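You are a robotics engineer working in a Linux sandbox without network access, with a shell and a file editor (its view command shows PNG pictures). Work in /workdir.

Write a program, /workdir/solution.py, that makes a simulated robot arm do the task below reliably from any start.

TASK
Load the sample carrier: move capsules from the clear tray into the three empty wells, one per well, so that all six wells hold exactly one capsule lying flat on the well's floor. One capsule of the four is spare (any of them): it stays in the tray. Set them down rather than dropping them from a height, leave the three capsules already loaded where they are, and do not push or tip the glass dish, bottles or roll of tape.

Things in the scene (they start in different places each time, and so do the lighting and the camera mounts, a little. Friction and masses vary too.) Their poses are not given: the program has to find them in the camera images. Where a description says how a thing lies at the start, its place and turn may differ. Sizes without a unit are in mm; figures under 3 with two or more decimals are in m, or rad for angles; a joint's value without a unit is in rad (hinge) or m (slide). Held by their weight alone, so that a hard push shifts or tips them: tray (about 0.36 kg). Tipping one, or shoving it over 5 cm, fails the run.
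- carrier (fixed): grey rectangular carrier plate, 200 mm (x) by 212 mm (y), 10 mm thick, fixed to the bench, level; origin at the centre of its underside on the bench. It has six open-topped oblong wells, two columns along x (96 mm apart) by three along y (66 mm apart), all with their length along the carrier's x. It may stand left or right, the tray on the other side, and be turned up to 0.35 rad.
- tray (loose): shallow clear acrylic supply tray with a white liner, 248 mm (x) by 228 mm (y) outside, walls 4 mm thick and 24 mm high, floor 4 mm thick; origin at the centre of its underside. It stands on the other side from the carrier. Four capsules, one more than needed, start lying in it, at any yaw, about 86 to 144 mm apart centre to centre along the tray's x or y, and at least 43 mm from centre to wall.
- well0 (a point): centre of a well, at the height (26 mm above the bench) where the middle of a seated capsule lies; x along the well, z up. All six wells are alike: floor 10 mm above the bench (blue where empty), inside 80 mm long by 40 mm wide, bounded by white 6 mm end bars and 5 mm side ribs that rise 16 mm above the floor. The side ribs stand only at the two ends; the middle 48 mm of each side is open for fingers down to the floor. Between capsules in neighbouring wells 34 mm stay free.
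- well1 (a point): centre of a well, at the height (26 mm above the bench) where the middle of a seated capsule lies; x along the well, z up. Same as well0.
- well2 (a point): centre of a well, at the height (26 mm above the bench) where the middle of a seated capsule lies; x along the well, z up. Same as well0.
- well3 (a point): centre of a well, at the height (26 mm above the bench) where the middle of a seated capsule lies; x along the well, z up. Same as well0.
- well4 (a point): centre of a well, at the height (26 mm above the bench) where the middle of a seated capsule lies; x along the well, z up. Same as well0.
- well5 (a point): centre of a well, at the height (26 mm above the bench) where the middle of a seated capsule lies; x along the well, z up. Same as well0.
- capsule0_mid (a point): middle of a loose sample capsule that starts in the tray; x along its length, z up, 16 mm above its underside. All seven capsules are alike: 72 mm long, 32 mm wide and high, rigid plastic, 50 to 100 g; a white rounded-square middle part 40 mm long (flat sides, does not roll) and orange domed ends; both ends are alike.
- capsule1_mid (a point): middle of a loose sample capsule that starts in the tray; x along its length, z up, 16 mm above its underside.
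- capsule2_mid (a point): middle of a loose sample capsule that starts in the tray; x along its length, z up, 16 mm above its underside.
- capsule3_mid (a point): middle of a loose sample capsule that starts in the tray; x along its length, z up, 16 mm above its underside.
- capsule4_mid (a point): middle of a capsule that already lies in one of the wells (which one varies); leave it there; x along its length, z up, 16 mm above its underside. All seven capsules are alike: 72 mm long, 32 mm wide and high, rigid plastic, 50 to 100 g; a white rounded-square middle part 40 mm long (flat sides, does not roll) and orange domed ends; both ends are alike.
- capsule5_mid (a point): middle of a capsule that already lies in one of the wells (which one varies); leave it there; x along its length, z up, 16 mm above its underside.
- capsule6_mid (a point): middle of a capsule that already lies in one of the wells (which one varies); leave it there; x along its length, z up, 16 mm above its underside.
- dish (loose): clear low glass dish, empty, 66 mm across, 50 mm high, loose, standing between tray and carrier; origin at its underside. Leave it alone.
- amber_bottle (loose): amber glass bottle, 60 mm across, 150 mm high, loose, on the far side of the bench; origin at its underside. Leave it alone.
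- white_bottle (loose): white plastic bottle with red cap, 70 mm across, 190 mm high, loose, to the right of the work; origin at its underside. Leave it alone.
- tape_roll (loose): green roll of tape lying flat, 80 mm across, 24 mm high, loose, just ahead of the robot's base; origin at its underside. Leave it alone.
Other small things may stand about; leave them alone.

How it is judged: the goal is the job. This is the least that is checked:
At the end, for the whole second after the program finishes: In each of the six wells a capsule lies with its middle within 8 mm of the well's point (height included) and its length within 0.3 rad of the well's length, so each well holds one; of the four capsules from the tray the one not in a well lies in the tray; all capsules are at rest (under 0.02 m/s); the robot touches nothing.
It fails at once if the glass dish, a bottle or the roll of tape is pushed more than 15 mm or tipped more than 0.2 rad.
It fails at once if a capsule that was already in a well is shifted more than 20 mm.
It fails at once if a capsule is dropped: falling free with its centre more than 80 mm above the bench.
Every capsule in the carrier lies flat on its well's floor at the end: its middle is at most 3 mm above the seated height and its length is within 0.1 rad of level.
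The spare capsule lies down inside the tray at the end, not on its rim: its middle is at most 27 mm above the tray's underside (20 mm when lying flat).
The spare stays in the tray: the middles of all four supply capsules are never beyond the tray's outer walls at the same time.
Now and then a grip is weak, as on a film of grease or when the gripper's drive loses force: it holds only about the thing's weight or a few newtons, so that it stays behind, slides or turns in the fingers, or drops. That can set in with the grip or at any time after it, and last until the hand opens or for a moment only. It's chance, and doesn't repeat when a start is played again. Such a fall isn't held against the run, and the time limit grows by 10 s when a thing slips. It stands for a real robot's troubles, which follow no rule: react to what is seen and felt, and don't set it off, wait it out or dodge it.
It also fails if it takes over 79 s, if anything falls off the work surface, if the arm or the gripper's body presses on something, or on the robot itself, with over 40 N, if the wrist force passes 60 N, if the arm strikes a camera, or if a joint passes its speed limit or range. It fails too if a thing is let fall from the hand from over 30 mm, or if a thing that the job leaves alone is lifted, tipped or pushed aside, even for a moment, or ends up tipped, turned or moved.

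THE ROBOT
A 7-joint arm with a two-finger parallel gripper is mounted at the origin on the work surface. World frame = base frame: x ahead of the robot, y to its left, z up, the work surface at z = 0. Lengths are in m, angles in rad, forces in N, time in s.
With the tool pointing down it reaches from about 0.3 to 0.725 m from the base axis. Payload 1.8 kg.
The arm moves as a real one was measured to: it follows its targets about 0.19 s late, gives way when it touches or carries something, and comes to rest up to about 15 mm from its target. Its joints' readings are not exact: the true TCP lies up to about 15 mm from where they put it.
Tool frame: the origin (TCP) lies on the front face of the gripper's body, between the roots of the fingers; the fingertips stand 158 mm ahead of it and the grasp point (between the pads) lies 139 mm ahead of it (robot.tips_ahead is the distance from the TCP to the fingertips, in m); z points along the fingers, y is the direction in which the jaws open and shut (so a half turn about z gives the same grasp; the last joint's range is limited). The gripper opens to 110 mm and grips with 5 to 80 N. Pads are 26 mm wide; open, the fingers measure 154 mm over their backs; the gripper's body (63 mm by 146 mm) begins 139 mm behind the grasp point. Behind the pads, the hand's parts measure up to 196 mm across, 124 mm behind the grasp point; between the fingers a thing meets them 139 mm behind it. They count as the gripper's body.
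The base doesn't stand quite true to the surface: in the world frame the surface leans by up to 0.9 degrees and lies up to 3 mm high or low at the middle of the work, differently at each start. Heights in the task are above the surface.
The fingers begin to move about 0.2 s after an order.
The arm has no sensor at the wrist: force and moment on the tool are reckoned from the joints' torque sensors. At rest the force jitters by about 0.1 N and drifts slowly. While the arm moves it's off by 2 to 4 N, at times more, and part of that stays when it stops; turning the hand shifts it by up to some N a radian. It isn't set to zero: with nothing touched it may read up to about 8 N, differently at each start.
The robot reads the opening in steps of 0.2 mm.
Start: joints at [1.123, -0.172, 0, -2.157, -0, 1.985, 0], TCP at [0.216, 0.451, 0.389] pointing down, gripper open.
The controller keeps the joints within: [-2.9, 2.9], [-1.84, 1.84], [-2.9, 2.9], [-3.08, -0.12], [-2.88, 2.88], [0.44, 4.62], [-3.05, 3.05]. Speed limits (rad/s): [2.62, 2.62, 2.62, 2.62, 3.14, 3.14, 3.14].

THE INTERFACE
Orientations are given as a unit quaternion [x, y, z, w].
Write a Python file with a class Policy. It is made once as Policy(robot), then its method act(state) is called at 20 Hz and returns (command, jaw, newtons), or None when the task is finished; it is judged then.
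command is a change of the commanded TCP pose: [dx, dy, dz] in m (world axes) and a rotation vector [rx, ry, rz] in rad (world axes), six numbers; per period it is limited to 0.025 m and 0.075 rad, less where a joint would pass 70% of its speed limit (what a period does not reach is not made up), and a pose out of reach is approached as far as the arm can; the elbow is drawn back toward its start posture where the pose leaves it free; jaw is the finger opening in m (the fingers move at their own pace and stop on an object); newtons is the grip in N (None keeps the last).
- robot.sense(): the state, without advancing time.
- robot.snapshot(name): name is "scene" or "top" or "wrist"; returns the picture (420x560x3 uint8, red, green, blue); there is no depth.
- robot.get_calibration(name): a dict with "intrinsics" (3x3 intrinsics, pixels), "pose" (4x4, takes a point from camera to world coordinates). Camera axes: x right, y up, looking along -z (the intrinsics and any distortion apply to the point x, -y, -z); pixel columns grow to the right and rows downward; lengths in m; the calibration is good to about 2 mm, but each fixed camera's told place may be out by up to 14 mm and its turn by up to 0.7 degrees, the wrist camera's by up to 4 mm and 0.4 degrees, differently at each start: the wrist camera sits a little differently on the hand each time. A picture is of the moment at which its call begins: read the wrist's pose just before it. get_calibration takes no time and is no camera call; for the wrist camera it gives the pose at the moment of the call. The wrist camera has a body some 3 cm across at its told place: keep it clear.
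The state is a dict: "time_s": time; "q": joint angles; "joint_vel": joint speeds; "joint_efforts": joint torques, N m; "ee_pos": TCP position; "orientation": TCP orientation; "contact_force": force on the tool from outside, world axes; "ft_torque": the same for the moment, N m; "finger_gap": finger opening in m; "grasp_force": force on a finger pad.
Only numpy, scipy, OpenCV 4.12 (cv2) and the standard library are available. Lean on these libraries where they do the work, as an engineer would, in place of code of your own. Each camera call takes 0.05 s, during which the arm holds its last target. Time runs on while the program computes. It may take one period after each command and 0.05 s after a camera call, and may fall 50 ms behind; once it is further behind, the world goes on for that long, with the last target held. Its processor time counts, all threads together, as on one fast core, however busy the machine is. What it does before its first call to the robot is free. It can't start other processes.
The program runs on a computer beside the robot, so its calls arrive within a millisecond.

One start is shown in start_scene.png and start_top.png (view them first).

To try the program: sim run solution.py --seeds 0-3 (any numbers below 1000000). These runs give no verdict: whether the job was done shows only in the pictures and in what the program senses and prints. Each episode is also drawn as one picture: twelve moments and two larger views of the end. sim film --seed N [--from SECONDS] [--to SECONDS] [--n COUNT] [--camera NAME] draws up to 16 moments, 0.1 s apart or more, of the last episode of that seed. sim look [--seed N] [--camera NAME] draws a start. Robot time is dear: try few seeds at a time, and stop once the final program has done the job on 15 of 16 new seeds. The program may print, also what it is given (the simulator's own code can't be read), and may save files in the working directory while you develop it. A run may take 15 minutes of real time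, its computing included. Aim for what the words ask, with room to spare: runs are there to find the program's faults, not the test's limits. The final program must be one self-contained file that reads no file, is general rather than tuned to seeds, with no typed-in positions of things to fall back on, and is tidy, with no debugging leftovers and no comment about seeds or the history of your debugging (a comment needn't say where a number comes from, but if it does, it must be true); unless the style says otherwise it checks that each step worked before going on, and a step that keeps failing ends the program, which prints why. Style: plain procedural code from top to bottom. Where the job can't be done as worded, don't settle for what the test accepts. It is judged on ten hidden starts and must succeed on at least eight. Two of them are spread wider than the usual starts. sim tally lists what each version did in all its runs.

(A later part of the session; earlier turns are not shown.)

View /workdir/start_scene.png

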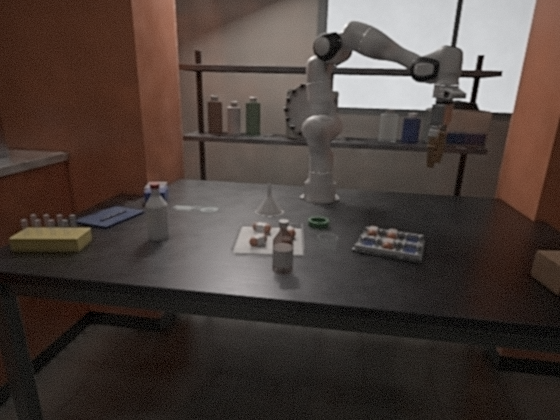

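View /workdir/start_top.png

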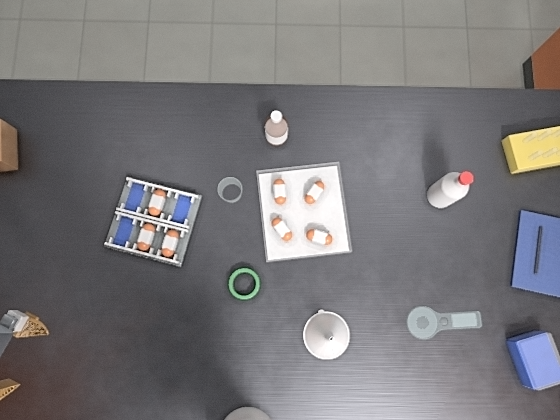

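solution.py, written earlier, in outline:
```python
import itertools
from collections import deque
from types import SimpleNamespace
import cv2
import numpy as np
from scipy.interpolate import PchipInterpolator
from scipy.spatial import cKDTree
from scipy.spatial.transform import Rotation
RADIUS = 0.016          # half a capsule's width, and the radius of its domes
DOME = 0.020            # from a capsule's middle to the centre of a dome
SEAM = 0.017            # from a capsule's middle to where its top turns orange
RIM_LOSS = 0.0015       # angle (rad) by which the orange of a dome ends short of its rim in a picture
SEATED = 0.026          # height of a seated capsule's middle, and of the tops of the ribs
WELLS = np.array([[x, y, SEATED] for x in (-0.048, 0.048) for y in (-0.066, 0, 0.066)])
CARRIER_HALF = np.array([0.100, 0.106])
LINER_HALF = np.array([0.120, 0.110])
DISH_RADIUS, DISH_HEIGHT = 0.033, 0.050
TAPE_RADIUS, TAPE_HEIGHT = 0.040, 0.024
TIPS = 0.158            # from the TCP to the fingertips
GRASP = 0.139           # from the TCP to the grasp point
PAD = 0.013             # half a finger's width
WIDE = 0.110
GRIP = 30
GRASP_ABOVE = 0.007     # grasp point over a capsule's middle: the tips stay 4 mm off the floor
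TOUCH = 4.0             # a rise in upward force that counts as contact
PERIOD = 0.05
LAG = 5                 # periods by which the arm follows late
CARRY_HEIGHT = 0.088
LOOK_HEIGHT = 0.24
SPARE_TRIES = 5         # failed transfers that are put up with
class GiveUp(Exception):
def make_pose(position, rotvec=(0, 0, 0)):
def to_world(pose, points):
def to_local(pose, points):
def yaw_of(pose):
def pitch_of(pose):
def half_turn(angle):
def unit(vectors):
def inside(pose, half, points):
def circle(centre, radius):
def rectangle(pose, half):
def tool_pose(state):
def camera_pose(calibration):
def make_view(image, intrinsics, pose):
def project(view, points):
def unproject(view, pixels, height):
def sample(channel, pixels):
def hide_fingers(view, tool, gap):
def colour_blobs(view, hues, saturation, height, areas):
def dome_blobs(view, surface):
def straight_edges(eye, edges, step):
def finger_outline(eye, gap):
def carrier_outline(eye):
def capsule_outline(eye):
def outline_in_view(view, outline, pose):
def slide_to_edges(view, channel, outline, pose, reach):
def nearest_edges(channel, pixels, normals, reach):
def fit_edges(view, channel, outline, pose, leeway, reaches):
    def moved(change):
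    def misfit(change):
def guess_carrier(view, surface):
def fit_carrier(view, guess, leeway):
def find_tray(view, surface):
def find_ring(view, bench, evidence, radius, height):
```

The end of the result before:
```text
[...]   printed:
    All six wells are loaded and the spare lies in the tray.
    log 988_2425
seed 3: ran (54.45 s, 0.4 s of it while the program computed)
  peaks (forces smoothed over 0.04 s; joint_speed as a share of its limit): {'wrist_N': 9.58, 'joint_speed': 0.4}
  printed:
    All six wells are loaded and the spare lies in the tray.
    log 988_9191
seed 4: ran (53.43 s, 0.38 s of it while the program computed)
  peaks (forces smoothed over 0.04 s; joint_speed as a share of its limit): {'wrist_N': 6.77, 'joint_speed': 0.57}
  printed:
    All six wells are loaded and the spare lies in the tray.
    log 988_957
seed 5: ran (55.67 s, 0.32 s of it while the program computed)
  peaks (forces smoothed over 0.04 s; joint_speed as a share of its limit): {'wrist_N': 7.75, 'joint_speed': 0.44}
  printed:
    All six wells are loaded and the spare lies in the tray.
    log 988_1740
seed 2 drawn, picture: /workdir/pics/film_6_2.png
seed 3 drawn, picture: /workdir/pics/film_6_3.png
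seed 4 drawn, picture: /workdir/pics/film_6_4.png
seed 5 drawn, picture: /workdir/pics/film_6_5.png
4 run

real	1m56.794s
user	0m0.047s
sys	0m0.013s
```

```bash
cd /workdir; cat d/run_988_2425.txt; for t in 9191 957 1740; do echo == $t; grep -E "mount|lower|held|None #|settle \(0.00[12]|tray" d/run_988_$t.txt | grep -v "carrier None"; tail -12 d/run_988_$t.txt | grep -E "^ +[0-9] "; done; python3 -c "
import cv2,numpy as np
cv2.imwrite('m.png',np.vstack([np.hstack([cv2.imread(f'pics/film_6_{s}.png')[675:,600:] for s in r]) for r in ((2,3),(4,5))]))"
```

View /workdir/m.png

```text
  0.0 mount [ 80.9163  19.6607 -62.2901]
  0.0 tray [ 566.8 -321.4    0.   -31.5    0. ]
  2.1 settle (0.008,) 0.2 [-6.1 -4.  -1.5 16.   7. ] trim [  1.8   1.5  -0.9 -11.6   0. ]
  2.1 carrier [539.  100.6  11.4 -30.6  -2.2] # 2
  4.1 settle (0.008,) 0.2 [ -0.1  -2.4  -1.4   1.1 -18.4] trim [ 2.9  2.6  0.2 10.   0. ]
  4.1 tray [ 556.8 -334.8   11.4  -33.     0. ]
  4.1 carrier None # 3
  4.1 stock # 3 empty [0, 3, 5] strays 0 
        None [ 636.3 -312.1   22.1 -129.4   -1.7] 
        None [ 557.3 -292.8   22.5 -103.2   -2.8] 
        None [ 583.3 -385.4   24.4  -85.5   -0.4] 
        None [ 493.5 -356.3   21.8   66.7   -0.8]
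  4.1 choose 0.056 0 0.014
  4.1 grasp_goal [ 557.3 -292.8   22.5 -103.2   -2.8] 0
  6.1 settle (0.004,) 0.95 [ 1.9  3.2 -2.6 -1.9  8.5] trim [  0.1  -0.4  -0.1 -10.7   0. ]
  6.1 grasp_goal [ 558.9 -286.9   22.9 -104.    -3.7] 0
  7.3 settle (0.002, 0.8) 0.8 [-1.1  1.1 -1.5  1.  14.7] trim [ 1.7 -2.8 -0.6 -9.9  0. ]
  8.3 lower False 1.05 want 29.9 [  559.3  -286.3    31.9 -1039.4    13.6] goal [  558.9  -286.9    29.9 -1040.1     0. ]
  8.8 jaw 0 0.4 0.030046 30.000568219693378
  9.6 PICK None
 12.1 settle (0.004,) 0.6 [  1.8  -3.4   1.3  -9.3 -11.7] trim [-0.5 -1.4 -0.1  3.   0. ]
 12.1 held [  -1.     0.7 -148.9   -3.6  -10. ] gap 0.030046 # 5
 12.1 carrier [537.7 104.9   6.4 -30.3  -2.3] # 5
 12.1 place_goal [ 604.3  152.3   43.7 -266.7  100.1]
 13.8 settle (0.0012,) 1.2 [  2.9   1.6  -0.    2.7 -20.3] trim [-6.4  2.5  4.2  6.6  0. ]
 13.8 held [  -1.2    0.1 -152.2   -0.1  -14.8] gap 0.030046 # 6
 13.8 carrier [537.3 104.6   6.7 -30.3  -2.3] # 6
 13.8 place_goal [ 605.1  152.3   47.2 -301.9  148.4]
 14.9 settle (0.001, 0.8) 0.8 [ -0.   -0.7  -1.8  -0.5 -22. ] trim [-2.4  3.1  2.1 -0.1  0. ]
 16.0 lower False 1.1 want 40.2 [ 603.9  152.5   44.9 -303.   148.4] goal [ 605.1  152.3   40.2 -301.9  148.4]
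 16.5 jaw 0.046 0.5 0.045974 0.0
 16.5 PLACE None
 18.6 settle (0.008,) 0.45 [-7.2  1.5 -2.1 -5.1 23.2] trim [-3.3 -0.5 -1.9 -8.1  0. ]
 18.6 carrier [538.7  99.2  11.6 -30.8  -2.3] # 7
 18.6 stock # 7 empty [0, 3] strays 0 
        4 [-0.4 -0.1  1.9  0.4  1.1] 
        2 [ 1.4 -1.9  5.2  1.   1. ] 
        1 [ 1.3 -0.2  4.   1.1  1.2] 
        5 [-0.9 -1.1  2.8  0.5 -0.7]
 20.5 settle (0.008,) 0.25 [ -4.1  -5.3  -2.6   1.9 -14.4] trim [-0.3  0.7 -0.3 10.7  0. ]
 20.5 tray [ 556.7 -335.2   11.4  -33.3    0. ]
 20.5 carrier None # 8
 20.5 stock # 8 empty [0, 3] strays 0 
        None [ 636.5 -312.3   22.2 -130.2   -0.4] 
        None [ 583.4 -386.1   24.1  -85.6   -0.9] 
        None [ 493.5 -356.7   22.    66.9    0.7]
 20.5 choose 0.056 0 0.015
 20.5 grasp_goal [ 636.5 -312.3   22.2 -130.2   -0.4] 0
 22.6 settle (0.004,) 0.9 [ 2.8  2.2 -0.7 -2.2 -0.6] trim [ 0.  -0.3 -1.4 -9.6  0. ]
 22.6 grasp_goal [ 638.4 -304.1   21.5 -129.6   -0.1] 0
 23.9 settle (0.002, 0.8) 0.8 [0.  0.4 0.6 0.9 9.3] trim [  3.1  -3.2  -1.  -10.7   0. ]
 24.9 lower False 1.05 want 28.5 [  639.6  -303.8    30.1 -1295.8    10.8] goal [  638.4  -304.1    28.5 -1296.1     0. ]
 25.3 jaw 0 0.4 0.030227 29.992787452647462
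 26.1 PICK None
 28.1 settle (0.004,) 0.2 [-3.2  0.   1.  -9.4 13.1] trim [-3.9 -0.2  3.3 -0.4  0. ]
 28.1 held [  -0.9    0.  -142.9   -1.2   -2.5] gap 0.030227 # 10
 28.1 carrier [539.  101.7   7.3 -30.1  -2.2] # 10
 28.1 place_goal [ 473.8   52.6   36.2 -288.5    0. ]
 29.7 settle (0.0012,) 1.2 [-0.9 -1.   1.  -2.6  9.1] trim [ 4.4  0.  -0.2  8.3  0. ]
 29.7 held [  -1.     0.  -143.    -1.1   -2. ] gap 0.030227 # 11
 29.7 carrier [538.8 102.7   7.1 -30.1  -2.1] # 11
 29.7 place_goal [ 473.8   53.5   36.1 -289.4    0. ]
 30.6 settle (0.001, 0.8) 0.65 [-0.2 -0.7 -1.2 -0.5 12.2] trim [ 5.5  0.2 -0.7  7.9  0. ]
 31.4 lower True 0.85 want 29.1 [ 475.8   54.    36.3 -289.9   11.3] goal [ 473.8   53.5   36.  -289.4    0. ]
 31.9 jaw 0.046 0.5 0.045974 0.0
 31.9 PLACE None
 33.7 settle (0.008,) 0.3 [ -2.5   0.2  -4.    8.  -15.4] trim [ -3.7   1.8  -2.7 -11.8   0. ]
 33.7 carrier [539.   99.7  12.1 -30.5  -2.2] # 12
 33.7 stock # 12 empty [3] strays 0 
        4 [-0.5 -0.2  1.1  0.9  0.6] 
        0 [ 2.7  1.3  1.8 -0.   2.2] 
        5 [-0.9 -1.3  2.4  0.5 -0.2] 
        2 [ 1.2 -1.6  4.   0.7  0.5] 
        1 [ 1.1 -0.3  4.2  0.7 -0.3]
 35.6 settle (0.008,) 0.2 [ -5.7  -3.   -1.7   0.7 -17.8] trim [-1.9  2.3  0.6 10.   0. ]
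 35.6 tray [ 552.1 -336.5   11.4  -32.9    0. ]
 35.6 carrier None # 13
 35.6 stock # 13 empty [3] strays 0 
        None [ 583.2 -386.3   23.7  -85.3   -0.1] 
        None [ 493.4 -356.9   21.7   66.5    0.1]
 35.6 choose 0.056 0 0.028
 35.6 grasp_goal [ 493.4 -356.9   21.7   66.5    0.1] 0
 37.3 settle (0.004,) 0.45 [ 1.   1.5  2.8 10.4 16.6] trim [ 4.4 -1.2  0.4 12.5  0. ]
 37.3 grasp_goal [ 495.1 -356.1   21.9   68.    -2.4] 0
 38.1 settle (0.002, 0.8) 0.4 [ 1.2  0.6 -0.7 -0.2 15.3] trim [ 2.8 -1.5 -1.4  7.6  0. ]
 39.1 lower False 1.05 want 28.9 [ 494.5 -355.6   30.1  678.7    9.8] goal [ 495.1 -356.1   28.9  680.1    0. ]
 39.5 jaw 0 0.35 0.030227 29.962812926543165
 40.3 PICK None
 42.9 settle (0.004,) 0.85 [-0.9  3.8 -0.2  5.4  9.1] trim [ 3.5 -1.3 -0.3 -2.   0. ]
 42.9 held [   0.2    0.4 -150.6   -1.   -10.4] gap 0.030227 # 15
 42.9 carrier [539.2 103.    5.3 -30.5  -2.1] # 15
 42.9 place_goal [ 565.4   25.    43.6 -295.1  103.9]
 44.5 settle (0.0012,) 1.2 [  3.3   1.3   0.    1.6 -19.9] trim [-4.8  2.6  4.5  4.4  0. ]
 44.5 held [   1.    -0.  -145.    -1.    -4.5] gap 0.030227 # 16
 44.5 carrier [538.9 102.9   5.2 -30.3  -2.1] # 16
 44.5 place_goal [ 563.5   25.9   38.8 -292.8    0. ]
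 45.8 settle (0.001, 0.8) 0.8 [-4.2  1.   2.1  5.4 15.3] trim [-0.8  0.6  3.6 -5.1  0. ]
 46.7 lower True 0.95 want 31.8 [ 563.    27.1   39.9 -290.    12. ] goal [ 563.5   25.9   39.6 -292.8    0. ]
 47.2 jaw 0.046 0.5 0.045974 0.0
 47.2 PLACE None
 49.0 settle (0.008,) 0.3 [-2.6  0.7 -2.5  2.1  7.6] trim [ -5.   -0.9   0.5 -19.9   0. ]
 49.0 carrier [539.2  99.2  11.2 -30.5  -2.3] # 17
 49.0 stock # 17 empty [] strays 0 
        5 [-0.8 -1.1  2.6  0.1 -0.7] 
        0 [2.5 1.2 2.3 0.7 1.3] 
        4 [-0.7 -0.1  2.8  0.3  1.9] 
        2 [ 1.1 -1.5  4.6  0.4  1. ] 
        1 [ 1.  -0.1  3.8  0.4 -0.1] 
        3 [-0.8 -0.2  4.4  1.2  0.9]
 51.2 settle (0.008,) 0.5 [  1.7   1.2   1.2  16.9 -17.7] trim [-1.   2.2  0.2  5.6  0. ]
 51.2 tray [ 556.5 -335.5   11.4  -33.     0. ]
 51.2 carrier None # 18
 51.2 stock # 18 empty [] strays 0 
        None [ 583.2 -386.3   22.6  -85.7    0.2]
== 9191
  0.0 mount [ 79.3946  21.1003 -61.099 ]
  0.0 tray [516.9 252.2   0.  -23.4   0. ]
  5.1 tray [527.4 259.8   7.  -25.3   0. ]
  5.1 stock # 3 empty [2, 3, 5] strays 0 
  8.2 settle (0.002, 0.8) 0.65 [-1.4 -1.3 -1.2  1.6 15.1] trim [ 3.3 -0.3 -1.2 -2.1  0. ]
  9.2 lower False 1.05 want 27.7 [ 564.8  211.1   29.5 -766.7   13.6] goal [ 563.8  211.5   27.7 -768.5    0. ]
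 13.0 held [  -1.1   -0.2 -146.3   -0.9   -2.6] gap 0.030408 # 5
 14.6 settle (0.0012,) 1.2 [ 1.9 -0.   0.6  0.3  7.6] trim [  2.3  -0.2  -1.6 -15.7   0. ]
 14.6 held [  -0.9   -0.6 -145.8    1.1   -3.9] gap 0.030408 # 6
 15.7 settle (0.001, 0.8) 0.8 [-1.2 -0.  -1.4 -3.4 13.2] trim [  3.4  -0.7  -1.4 -14.1   0. ]
 16.7 lower True 1.0 want 32.7 [ 576.5 -247.    34.7   35.1   11. ] goal [ 574.9 -247.6   34.6   36.4    0. ]
 19.1 stock # 7 empty [2, 5] strays 0 
 21.3 tray [527.1 259.    7.  -25.2   0. ]
 21.3 stock # 8 empty [2, 5] strays 0 
 24.4 settle (0.002, 0.8) 0.5 [-1.6 -0.6 -1.4  6.8 11.6] trim [-0.5  4.3 -2.3 -9.4  0. ]
 25.4 lower False 1.05 want 31.5 [523.9 310.7  32.  641.8  11.9] goal [523.3 311.2  31.5 646.    0. ]
 29.6 held [   0.5   -0.7 -142.9    0.1   -5.1] gap 0.030227 # 10
 31.1 settle (0.0012,) 1.1 [-1.1 -0.1  0.9  6.4 11.5] trim [ 3.2 -1.3 -0.2 -8.   0. ]
 31.1 held [   0.5   -0.6 -143.    -0.6   -5.2] gap 0.030227 # 11
 31.9 settle (0.001, 0.8) 0.5 [ 0.4 -0.  -1.1 -2.3 12.7] trim [ 3.1 -1.  -1.6 -9.3  0. ]
 32.7 lower True 0.8 want 25.4 [ 471.1 -119.8   33.7   51.5    9.8] goal [ 470.8 -119.7   33.3   52.9    0. ]
 35.0 stock # 12 empty [5] strays 0 
 37.0 tray [526.7 259.7   7.  -25.6   0. ]
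 37.0 stock # 13 empty [5] strays 0 
 40.1 settle (0.002, 0.8) 0.8 [-0.5 -1.  -1.6 -0.5 16.3] trim [ 1.1  4.5 -0.8  6.4  0. ]
 41.2 lower False 1.05 want 28.8 [604.4 292.   31.  968.3  15.1] goal [604.8 291.   28.8 968.4   0. ]
 45.0 held [   0.8    0.8 -146.1   -3.5   -6.1] gap 0.030770000000000002 # 15
 46.5 settle (0.0012,) 1.1 [-0.6 -0.9  0.5 -5.3 10.2] trim [ 2.  -2.6 -0.3  9.8  0. ]
 46.5 held [   1.3   -0.5 -142.6    0.3   -2.6] gap 0.030770000000000002 # 16
 47.6 settle (0.001, 0.8) 0.8 [ 0.   1.1 -1.4  0.6 10.2] trim [ 1.6 -3.  -0.7 -5.   0. ]
 48.5 lower True 0.9 want 27.6 [ 565.9 -115.2   32.5   43.1    7.3] goal [ 565.9 -114.3   32.7   43.6    0. ]
 50.9 stock # 17 empty [] strays 0 
 53.1 tray [526.9 259.7   7.  -25.6   0. ]
 53.1 stock # 18 empty [] strays 0 
        5 [-0.3 -2.4  0.   0.4  2. ] 
        1 [ 0.7 -0.5  1.1 -0.6  3.8] 
        0 [ 0.4  0.3  0.7 -0.5  5.3] 
        3 [ 1.3  0.5  0.7 -2.8  5.5] 
        2 [ 0.8 -2.8  4.5  0.3 -0.5] 
        4 [-0.6 -0.5  1.4 -0.8  3.4]
== 957
  0.0 mount [ 78.9795  20.947  -66.1328]
  0.0 tray [ 536.1 -180.6    0.   -23.7    0. ]
  4.2 tray [ 553.3 -191.7   16.   -24.     0. ]
  4.2 stock # 3 empty [0, 2, 3] strays 0 
  7.6 settle (0.002, 0.8) 0.8 [-0.8  1.3  1.7  2.1  5.9] trim [ 3.1 -3.4 -1.2 -2.8  0. ]
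  8.7 lower False 1.05 want 31.8 [ 636.  -145.2   33.5 -232.2   11. ] goal [ 635.5 -144.4   31.8 -232.7    0. ]
 12.7 held [   1.    -0.6 -142.2   -0.4   -0.4] gap 0.030227 # 5
 14.4 settle (0.0012,) 1.2 [ 1.1 -0.2 -0.  -1.1 -6.8] trim [ 0.5  4.7 -1.8  2.2  0. ]
 14.4 held [   1.2   -0.7 -141.9   -0.    -0.5] gap 0.030227 # 6
 15.4 settle (0.001, 0.8) 0.8 [-0.6  0.1 -1.6 -0.5 -2.6] trim [ 0.6  5.  -1.6  5.   0. ]
 16.4 lower True 0.95 want 36.1 [ 553.7  353.9   39.3 -305.6   -2.5] goal [ 553.   354.4   39.1 -304.8    0. ]
 18.8 stock # 7 empty [0, 3] strays 0 
 21.2 tray [ 553.6 -192.5   16.   -24.     0. ]
 21.2 stock # 8 empty [0, 3] strays 0 
 24.2 settle (0.002, 0.8) 0.8 [-0.1  2.1  0.3 -6.   7.2] trim [ 2.6 -2.2 -1.  -0.7  0. ]
 25.3 lower False 1.05 want 34.1 [ 564.  -186.4   35.8 -299.9   11.1] goal [ 563.6 -186.1   34.1 -298.     0. ]
 29.0 held [   0.8   -0.7 -142.8    0.    -3.1] gap 0.030227 # 10
 30.6 settle (0.0012,) 1.15 [ 0.8  0.4 -1.2  1.6 11.9] trim [ 3.   0.4  3.4 11.4  0. ]
 30.6 held [   1.2   -0.7 -142.     0.    -3.9] gap 0.030227 # 11
 31.7 settle (0.001, 0.8) 0.8 [ 0.2 -1.3 -0.9  2.9  9. ] trim [ 1.9  1.6 -0.3  5.   0. ]
 32.6 lower True 0.9 want 35.6 [ 514.8  225.6   41.  -298.1    6.1] goal [ 514.5  226.4   40.7 -302.7    0. ]
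 34.8 stock # 12 empty [3] strays 0 
 37.0 tray [ 553.4 -192.4   16.   -24.     0. ]
 37.0 stock # 13 empty [3] strays 0 
 39.8 settle (0.002, 0.8) 0.4 [-1.4 -0.5 -1.7 11.  16.4] trim [ 2.5  1.6 -2.1 -5.6  0. ]
 40.8 lower False 1.05 want 34.5 [ 518.7 -110.4   35.  1222.1   15.8] goal [ 519.2 -110.7   34.5 1220.5    0. ]
 44.3 held [   1.5    0.7 -148.6   -3.9   -7.3] gap 0.030227 # 15
 45.7 settle (0.0012,) 0.95 [ 0.9  0.1  1.3 -2.7  9.8] trim [ 4.3 -0.6 -0.5 10.5  0. ]
 45.7 held [   1.5    0.8 -148.4   -3.9   -7.1] gap 0.030227 # 16
 46.4 settle (0.001, 0.8) 0.45 [-0.3 -0.4 -0.8 -0.6 15.5] trim [ 4.2 -0.3 -1.7 13.   0. ]
 47.3 lower True 0.95 want 38.8 [ 605.6  197.    41.  -265.8   13.6] goal [ 605.2  197.    40.8 -266.1    0. ]
 49.7 stock # 17 empty [] strays 0 
 51.9 tray [ 553.1 -192.5   16.   -24.     0. ]
 51.9 stock # 18 empty [] strays 0 
        5 [-1.5 -1.3  2.9  2.6  1.8] 
        4 [-1.6 -0.3  2.6  1.9  2.4] 
        3 [-0.9 -0.2  4.   5.3  2.5] 
        1 [-0.1 -0.4  1.4  2.4 -0.4] 
        0 [ 0.5 -0.4  1.2  3.1 -0.8] 
        2 [ 1.4 -1.1 -0.2  3.   3.3]
== 1740
  0.0 mount [ 76.3543  19.9743 -64.7701]
  0.0 tray [531.3 119.7   0.  -32.8   0. ]
  5.8 tray [542.4 115.2   7.5 -33.7   0. ]
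  5.8 stock # 3 empty [0, 2, 4] strays 0 
  8.6 settle (0.002, 0.8) 0.45 [-1.7  0.2 -0.6  9.1  5.8] trim [ 1.5 -1.3 -2.4 -0.7  0. ]
  9.6 lower False 1.05 want 32.2 [581.2  63.3  32.6 516.4   7.3] goal [581.2  64.1  32.2 516.1   0. ]
 13.6 held [   1.8   -0.5 -141.5   -0.6   -4.7] gap 0.030227 # 5
 15.2 settle (0.0012,) 1.2 [ 1.3 -1.5  0.5 -5.4 -0.5] trim [-0.9 -4.  -1.4 -1.6  0. ]
 15.2 held [   1.7   -0.5 -141.5   -0.5   -4.5] gap 0.030227 # 6
 16.3 settle (0.001, 0.8) 0.8 [-1.2  0.8 -1.5  2.8  5.2] trim [ 0.2 -4.7 -1.6  1.   0. ]
 17.2 lower True 0.95 want 29.7 [ 426.  -416.1   32.8 -157.6    4. ] goal [ 424.3 -416.2   32.6 -160.6    0. ]
 19.5 stock # 7 empty [2, 4] strays 0 
 21.9 tray [541.2 114.8   7.5 -34.    0. ]
 21.9 stock # 8 empty [2, 4] strays 0 
 25.1 settle (0.002, 0.8) 0.8 [-1.1 -1.8 -0.6 -3.6 -1.6] trim [  2.3   4.1  -1.2 -15.6   0. ]
 26.1 lower False 1.05 want 32.8 [ 605.5  157.9   34.1 -543.4   -1.1] goal [ 605.   157.    32.8 -538.2    0. ]
 30.2 held [  -0.9    0.3 -147.3   -1.3   -3.3] gap 0.030408 # 10
 31.8 settle (0.0012,) 1.2 [ 1.2 -0.2  0.1 -3.   2.6] trim [ 0.7 -4.  -1.8  9.6  0. ]
 31.8 held [  -0.5    0.1 -145.5   -1.6   -2.2] gap 0.030408 # 11
 32.9 settle (0.001, 0.8) 0.8 [-0.5  0.4 -1.3  2.3  9.1] trim [ 1.  -4.1 -1.5 10.5  0. ]
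 34.0 lower False 1.1 want 30.9 [ 532.3 -365.2   33.3 -145.9    7.7] goal [ 531.8 -365.2   30.9 -149.6    0. ]
 36.4 stock # 12 empty [2] strays 0 
 38.7 tray [541.7 114.6   7.5 -34.    0. ]
 38.7 stock # 13 empty [2] strays 0 
 41.2 settle (0.002, 0.8) 0.4 [-1.  -0.8 -0.6  5.1  0.4] trim [ 1.5 -1.1 -2.3  3.3  0. ]
 42.2 lower False 1.05 want 31.5 [475.4 107.6  31.8 934.8   0.5] goal [476.3 107.6  31.5 933.3   0. ]
 46.0 held [   2.7   -0.3 -141.8    0.6   -2. ] gap 0.030227 # 15
 47.6 settle (0.0012,) 1.2 [0.6 0.  0.7 1.7 6.3] trim [ 2.6 -0.9 -1.4 -7.5  0. ]
 47.6 held [   2.6   -0.4 -142.    -0.2   -2.3] gap 0.030227 # 16
 48.7 settle (0.001, 0.8) 0.8 [ 0.1  0.5 -1.7 -6.  12.8] trim [ 1.6 -2.4 -1.2  1.7  0. ]
 49.6 lower True 0.85 want 26.5 [ 444.2 -284.7   33.3 -166.3   10.3] goal [ 444.6 -284.1   33.2 -164.7    0. ]
 52.1 stock # 17 empty [] strays 0 
 54.3 tray [541.5 114.7   7.5 -33.8   0. ]
 54.3 stock # 18 empty [] strays 0 
        5 [-1.4 -0.8  1.6 -1.3 -0.7] 
        3 [-1.   0.6 -0.3 -1.7  0.2] 
        0 [ 1.4  0.6  0.2  1.2 -2.7] 
        4 [-1.1 -1.7 -1.3 -1.  -1.2] 
        2 [-0.4 -2.4  0.6 -0.7 -0.2] 
        1 [ 0.1 -0.2  0.3 -1.5 -1.2]
```

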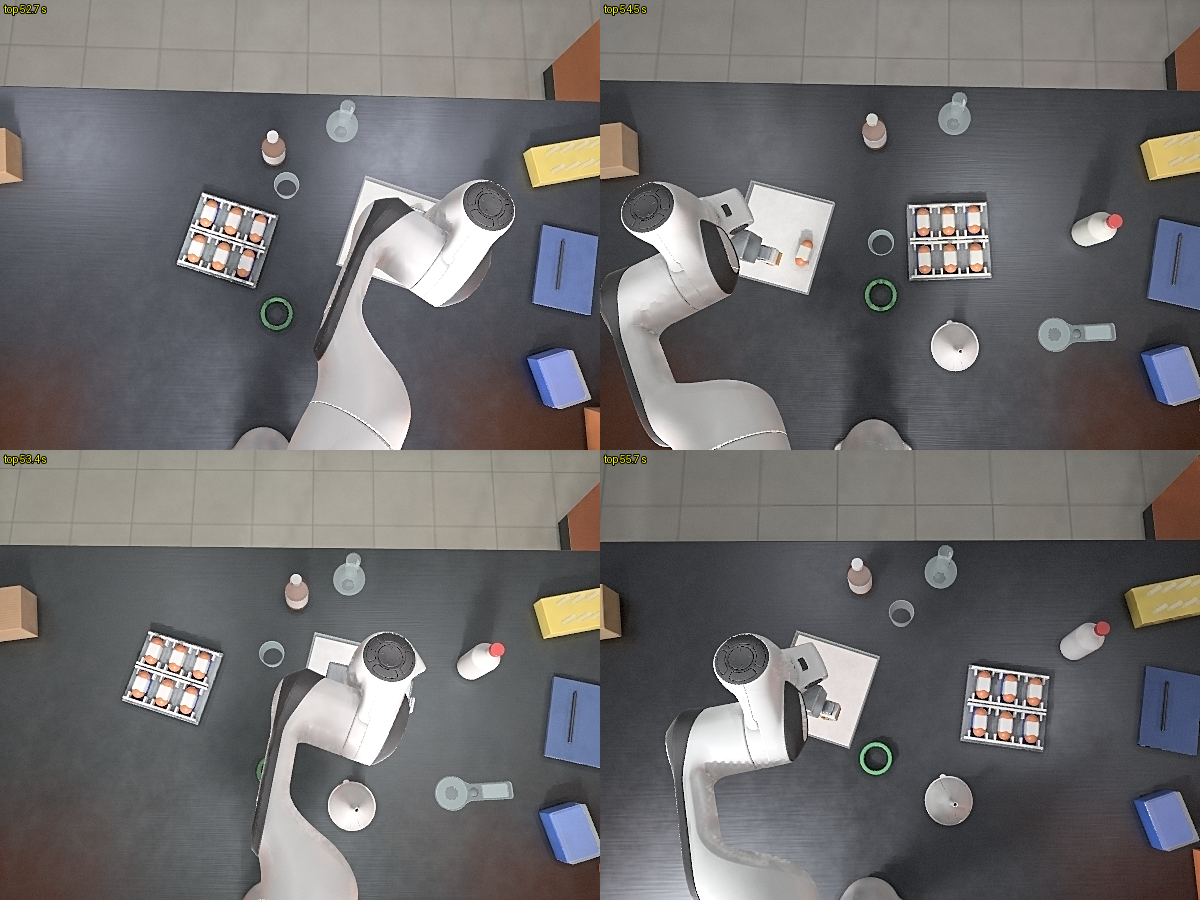

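```bash
cd /workdir; cat > t5.py <<'E'
from solution import *
import pickle,glob,sys
np.set_printoptions(precision=1,suppress=True,linewidth=170)
outs=[]
for f in sorted(glob.glob('d/run_*.pk')):
    D=pickle.load(open(f,'rb')); row=[]
    for e in D['ev']:
        if ' held ' in e:
            i=int(e.split('#')[1]); s=D['shots'][i]; v=make_view(s['im'],s['K'],s['pose']); v.tool=tool_pose(s['st']); hide_fingers(v,v.tool,s['st']['finger_gap'])
            P=find_held(v); o=cv2.resize(s['im'][180:340,195:305,::-1],None,fx=3,fy=3,interpolation=cv2.INTER_CUBIC)
            if P is not None:
                for p in outline_in_view(v,capsule_outline,P)[1]: cv2.circle(o,tuple(np.int32(np.round(((p-[195,180])*3+1)*16))),16,(0,255,0),-1,cv2.LINE_AA,4)
                L=np.diag([1,-1,-1,1.])@np.linalg.inv(v.tool)@P; t=np.r_[L[:3,3]*1000,yaw_of(L)*100,pitch_of(L)*100]; row.append(t); cv2.putText(o,'%.0f %.0f'%(t[2],t[4]),(5,20),0,.7,(0,255,255),2)
            else: row.append(np.full(5,np.nan))
            outs.append(o)
    print(f);print(np.array(row).T)
outs=outs[1::2][:18]
while len(outs)%6: outs.append(0*outs[0])
cv2.imwrite('m.png',np.vstack([np.hstack(outs[i:i+6]) for i in range(0,len(outs),6)]))
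E
python3 t5.py >/dev/null
```

View /workdir/m.png

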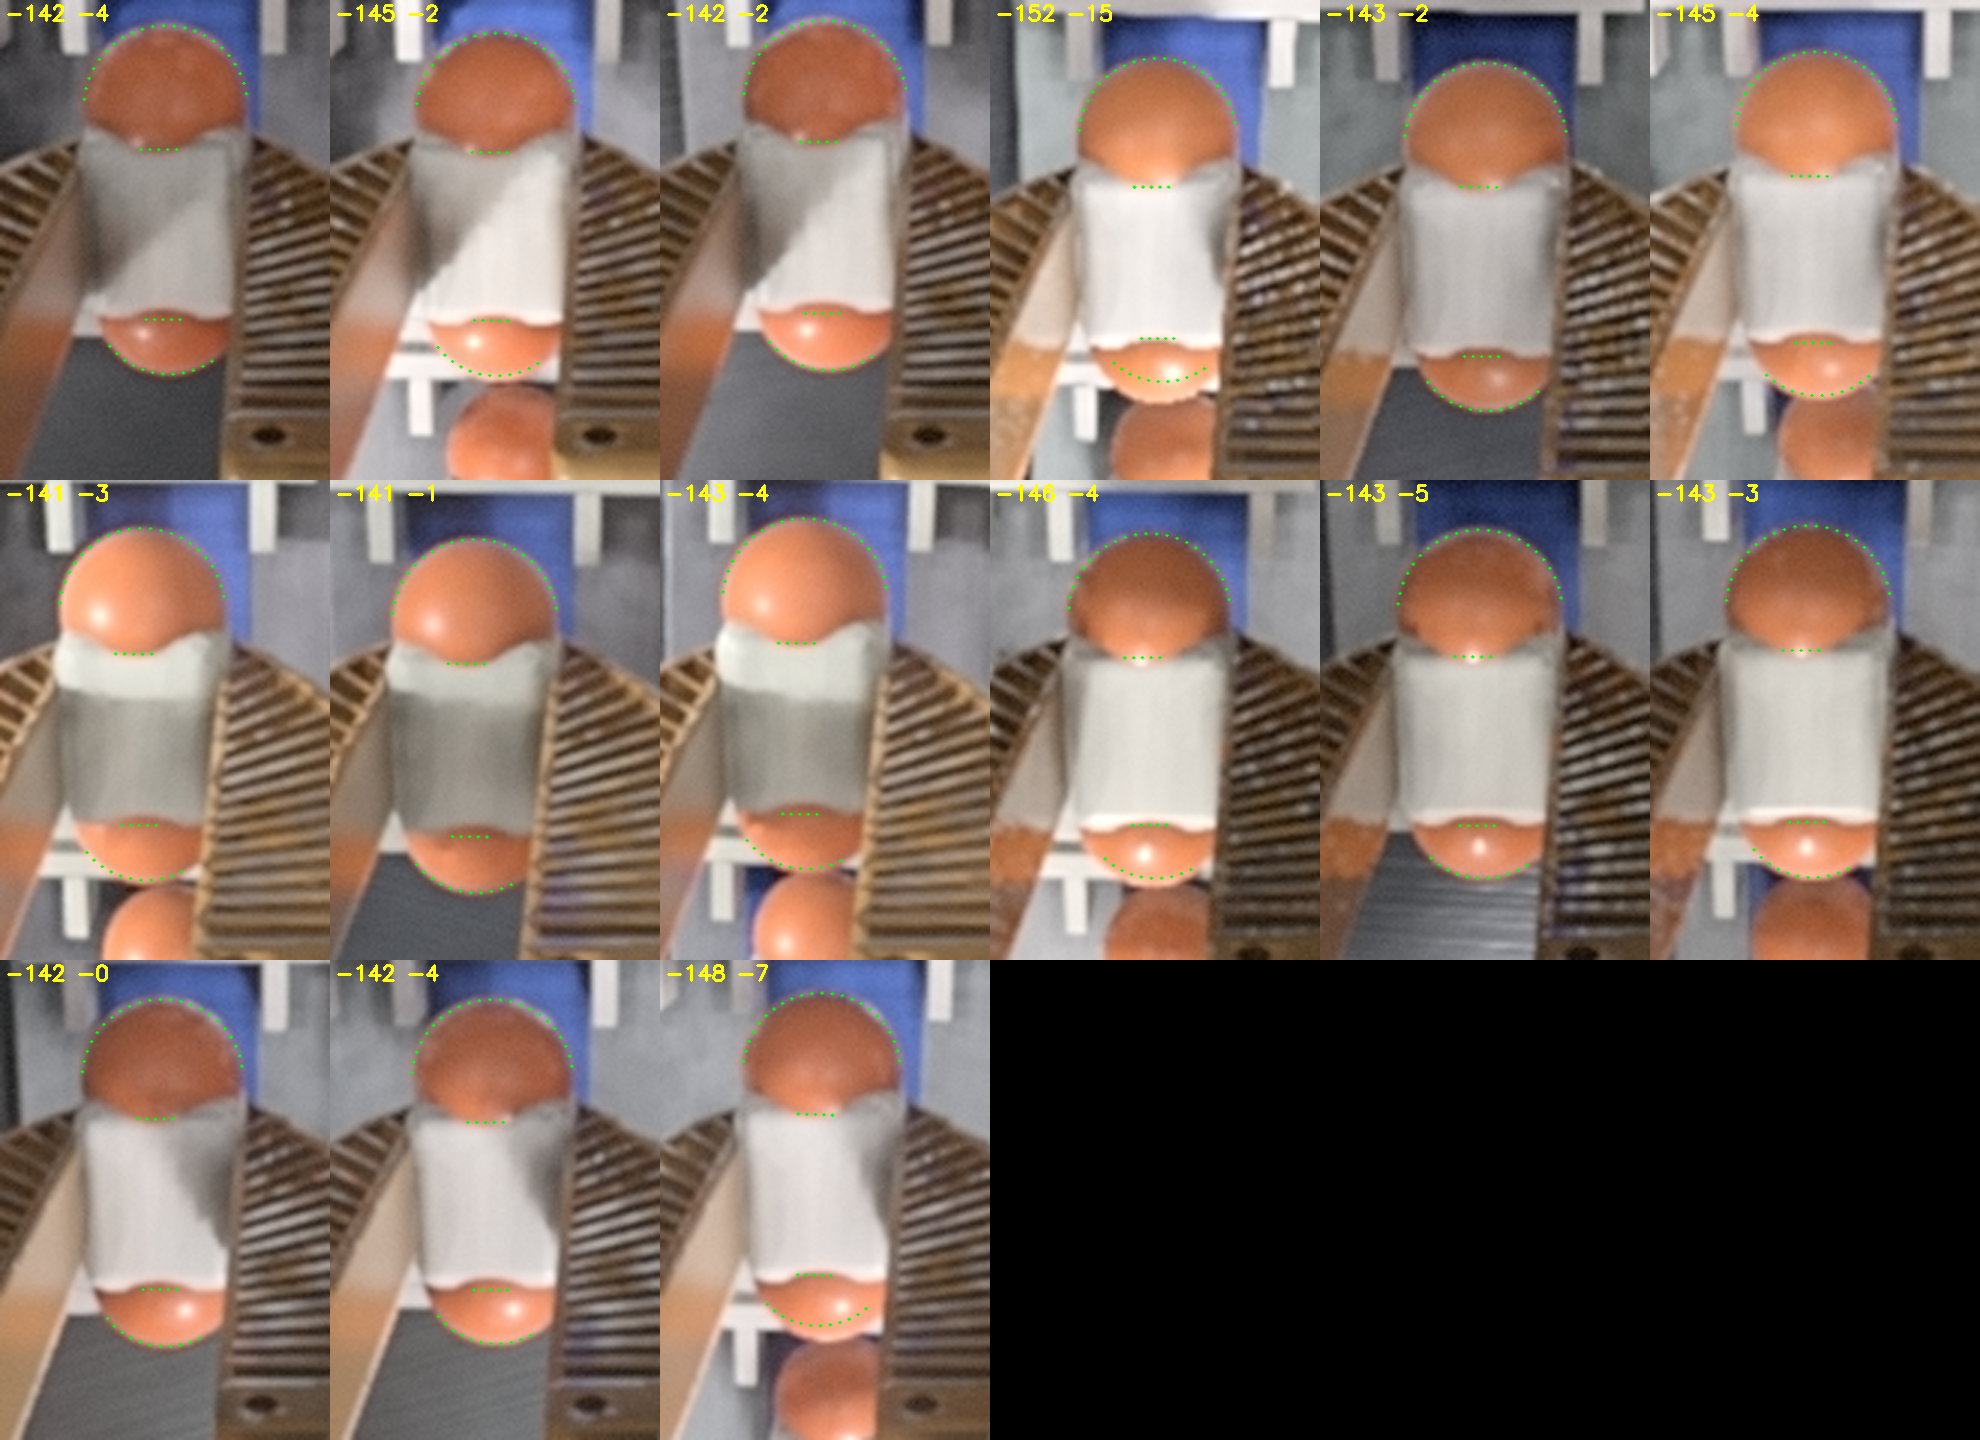

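```bash
cd /workdir; cat > t6.py <<'E'
import solution as S
from solution import *
import pickle,glob,sys
np.set_printoptions(precision=1,suppress=True,linewidth=170)
Ds=[pickle.load(open(f,'rb')) for f in sorted(glob.glob('d/run_*.pk'))]
def ol(eye):
    x,y=LINER_HALF;z=.004
    return straight_edges(eye,[([x,-y+.01,z],[x,y-.01,z],[1,0,0]),([-x,-y+.01,z],[-x,y-.01,z],[-1,0,0]),([-x+.01,y,z],[x-.01,y,z],[0,1,0]),([-x+.01,-y,z],[x-.01,-y,z],[0,-1,0])],.005)
def V(s,ch):
    v=make_view(s['im'],s['K'],s['pose']); v.tool=tool_pose(s['st']); hide_fingers(v,v.tool,s['st']['finger_gap'])
    v.orange={'rg':v.orange,'rb':v.warm,'rb0':np.maximum(v.warm,0),'mix':(v.warm+v.orange)/2}[ch]; return v
for ch,seam,loss in eval(sys.argv[1]):
    S.SEAM=seam; S.RIM_LOSS=loss; H=[];T=[];T2=[];C=[]
    for D in Ds:
        for e in D['ev']:
            if ' held ' in e:
                v=V(D['shots'][int(e.split('#')[1])],ch); P=find_held(v); L=np.diag([1,-1,-1,1.])@np.linalg.inv(v.tool)@P; H.append([L[2,3]*1000,yaw_of(L)*100,pitch_of(L)*100])
        for i in (3,8,13):
            v=V(D['shots'][i],ch); t=find_tray(v,.008); t,_=fit_edges(v,v.white,ol,t,[.01,.01,.02,.02,.02,.05],(5,3,2))
            T+=[[to_local(t,c[:3,3])[2]*1000-20,100*pitch_of(np.linalg.inv(t)@c),100*fit_capsule(v,c)[1]] for c in find_capsules(v,.008)]
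            v=V(D['shots'][i+1],ch); t=slide_to_edges(v,v.white,ol,t,9); t,sc=fit_edges(v,v.white,ol,t,[.01,.01,.01,.005,.005,.05],(5,3,2))
            T2+=[[to_local(t,c[:3,3])[2]*1000-20,100*pitch_of(np.linalg.inv(t)@c),100*fit_capsule(v,c)[1]] for c in find_capsules(v,.008)]
        for i in (7,17):
            v=V(D['shots'][i],ch)
            if i==7: t=guess_carrier(v,.008)
            t=fit_carrier(v,t,[.01,.01,.02,.02,.02,.05])
            C+=[[to_local(t,c[:3,3])[2]*1000-26,100*pitch_of(np.linalg.inv(t)@c),100*fit_capsule(v,c)[1]] for c in find_capsules(v,.008)]
    print(ch,seam,loss)
    for n,x in zip(('held','tray','near','carr'),(H,T,T2,C)): print('  ',n,len(x),np.mean(x,0),np.std(x,0),np.min(x,0),np.max(x,0))
E
python3 t6.py "[('rg',.017,.0015),('rg',.016,.0015),('rb',.016,.001),('rb0',.016,.001),('mix',.016,.001),('rb',.0155,.001)]"
```

```text
rg 0.017 0.0015
   held 30 [-144.1   -1.    -4.2] [3.1 1.2 3.1] [-152.2   -3.9  -14.8] [-140.5    1.1   -0.3]
   tray 45 [-2.7  0.4 99.4] [2.3 1.3 1.1] [-8.4 -2.3 96.2] [  1.8   3.  100. ]
   near 33 [-1.1  0.1 90.9] [1.6 2.4 4. ] [-4.7 -4.1 78. ] [  2.2   8.  100. ]
   carr 50 [ 1.5  2.5 93.5] [1.6 2.  4.2] [-2.1 -1.8 84.6] [  5.    6.8 100. ]
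rg 0.016 0.0015
   held 30 [-144.4   -0.4    0.5] [1.7 1.  1.7] [-148.4   -3.8   -3.3] [-142.     1.2    3.5]
   tray 45 [-1.7  0.6 98.9] [2.3 1.7 1.6] [-7.6 -2.3 92.5] [  3.4   3.2 100. ]
   near 33 [-1.3  1.6 97.9] [1.4 1.7 2.9] [-4.2 -4.4 89.6] [  1.5   4.7 100. ]
   carr 50 [ 2.1  3.2 99.9] [1.2 2.1 0.5] [-0.3 -1.7 98. ] [  5.2   7.5 100. ]
rb 0.016 0.001
   held 30 [-145.7   -0.3    0.5] [1.8 0.8 1.6] [-150.2   -1.9   -4.2] [-143.4    1.2    3.7]
   tray 45 [-6.5  0.8 95.3] [2.4 1.6 4. ] [-11.4  -2.7  86.8] [ -2.1   3.6 100. ]
   near 33 [-3.5  1.9 94.4] [1.6 1.9 6.2] [-6.9 -4.9 80. ] [ -0.    5.7 100. ]
   carr 50 [-3.   3.2 99.3] [1.5 2.2 1.2] [-6.2 -2.2 96.1] [  0.4   8.  100. ]
rb0 0.016 0.001
   held 30 [-147.8    0.5    1.8] [2.  1.  1.8] [-152.6   -2.6   -2.7] [-144.6    2.4    4.9]
   tray 45 [-6.5  0.8 95.3] [2.4 1.6 4. ] [-11.4  -2.7  86.8] [ -2.1   3.6 100. ]
   near 33 [-3.5  1.9 94.4] [1.6 1.9 6.2] [-6.9 -4.9 80. ] [ -0.    5.7 100. ]
   carr 50 [-3.1  3.2 99.2] [1.5 2.2 1.3] [-6.8 -1.8 96.1] [ -0.2   8.2 100. ]
mix 0.016 0.001
   held 30 [-145.5   -0.2    0.1] [1.8 0.9 2.3] [-150.3   -2.2   -7.6] [-143.1    1.4    3.5]
   tray 45 [-5.6  0.9 96.6] [2.3 1.7 3.9] [-11.   -2.7  84.9] [ -0.6   4.1 100. ]
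   near 33 [-3.   1.8 95.8] [1.5 1.9 4.7] [-6.3 -5.3 83.7] [  1.2   5.4 100. ]
   carr 50 [-1.9  3.2 99.5] [1.3 2.1 1.1] [-4.8 -2.3 96.1] [  0.9   7.9 100. ]
rb 0.0155 0.001
   held 30 [-145.8    0.     2.1] [1.9 1.1 1.7] [-149.3   -1.4   -2.2] [-142.5    4.2    6.2]
   tray 45 [-6.8  1.1 88.1] [2.4 2.7 3.1] [-11.2  -5.5  79.2] [-2.2  6.7 94.2]
   near 33 [-3.8  3.6 89.1] [2.4 3.5 3.7] [-7.5 -8.8 74. ] [ 5.3  8.1 96.2]
   carr 50 [-3.   3.3 93.2] [1.7 2.8 4.6] [-6.4 -1.7 84.6] [  0.5   8.8 100. ]
```

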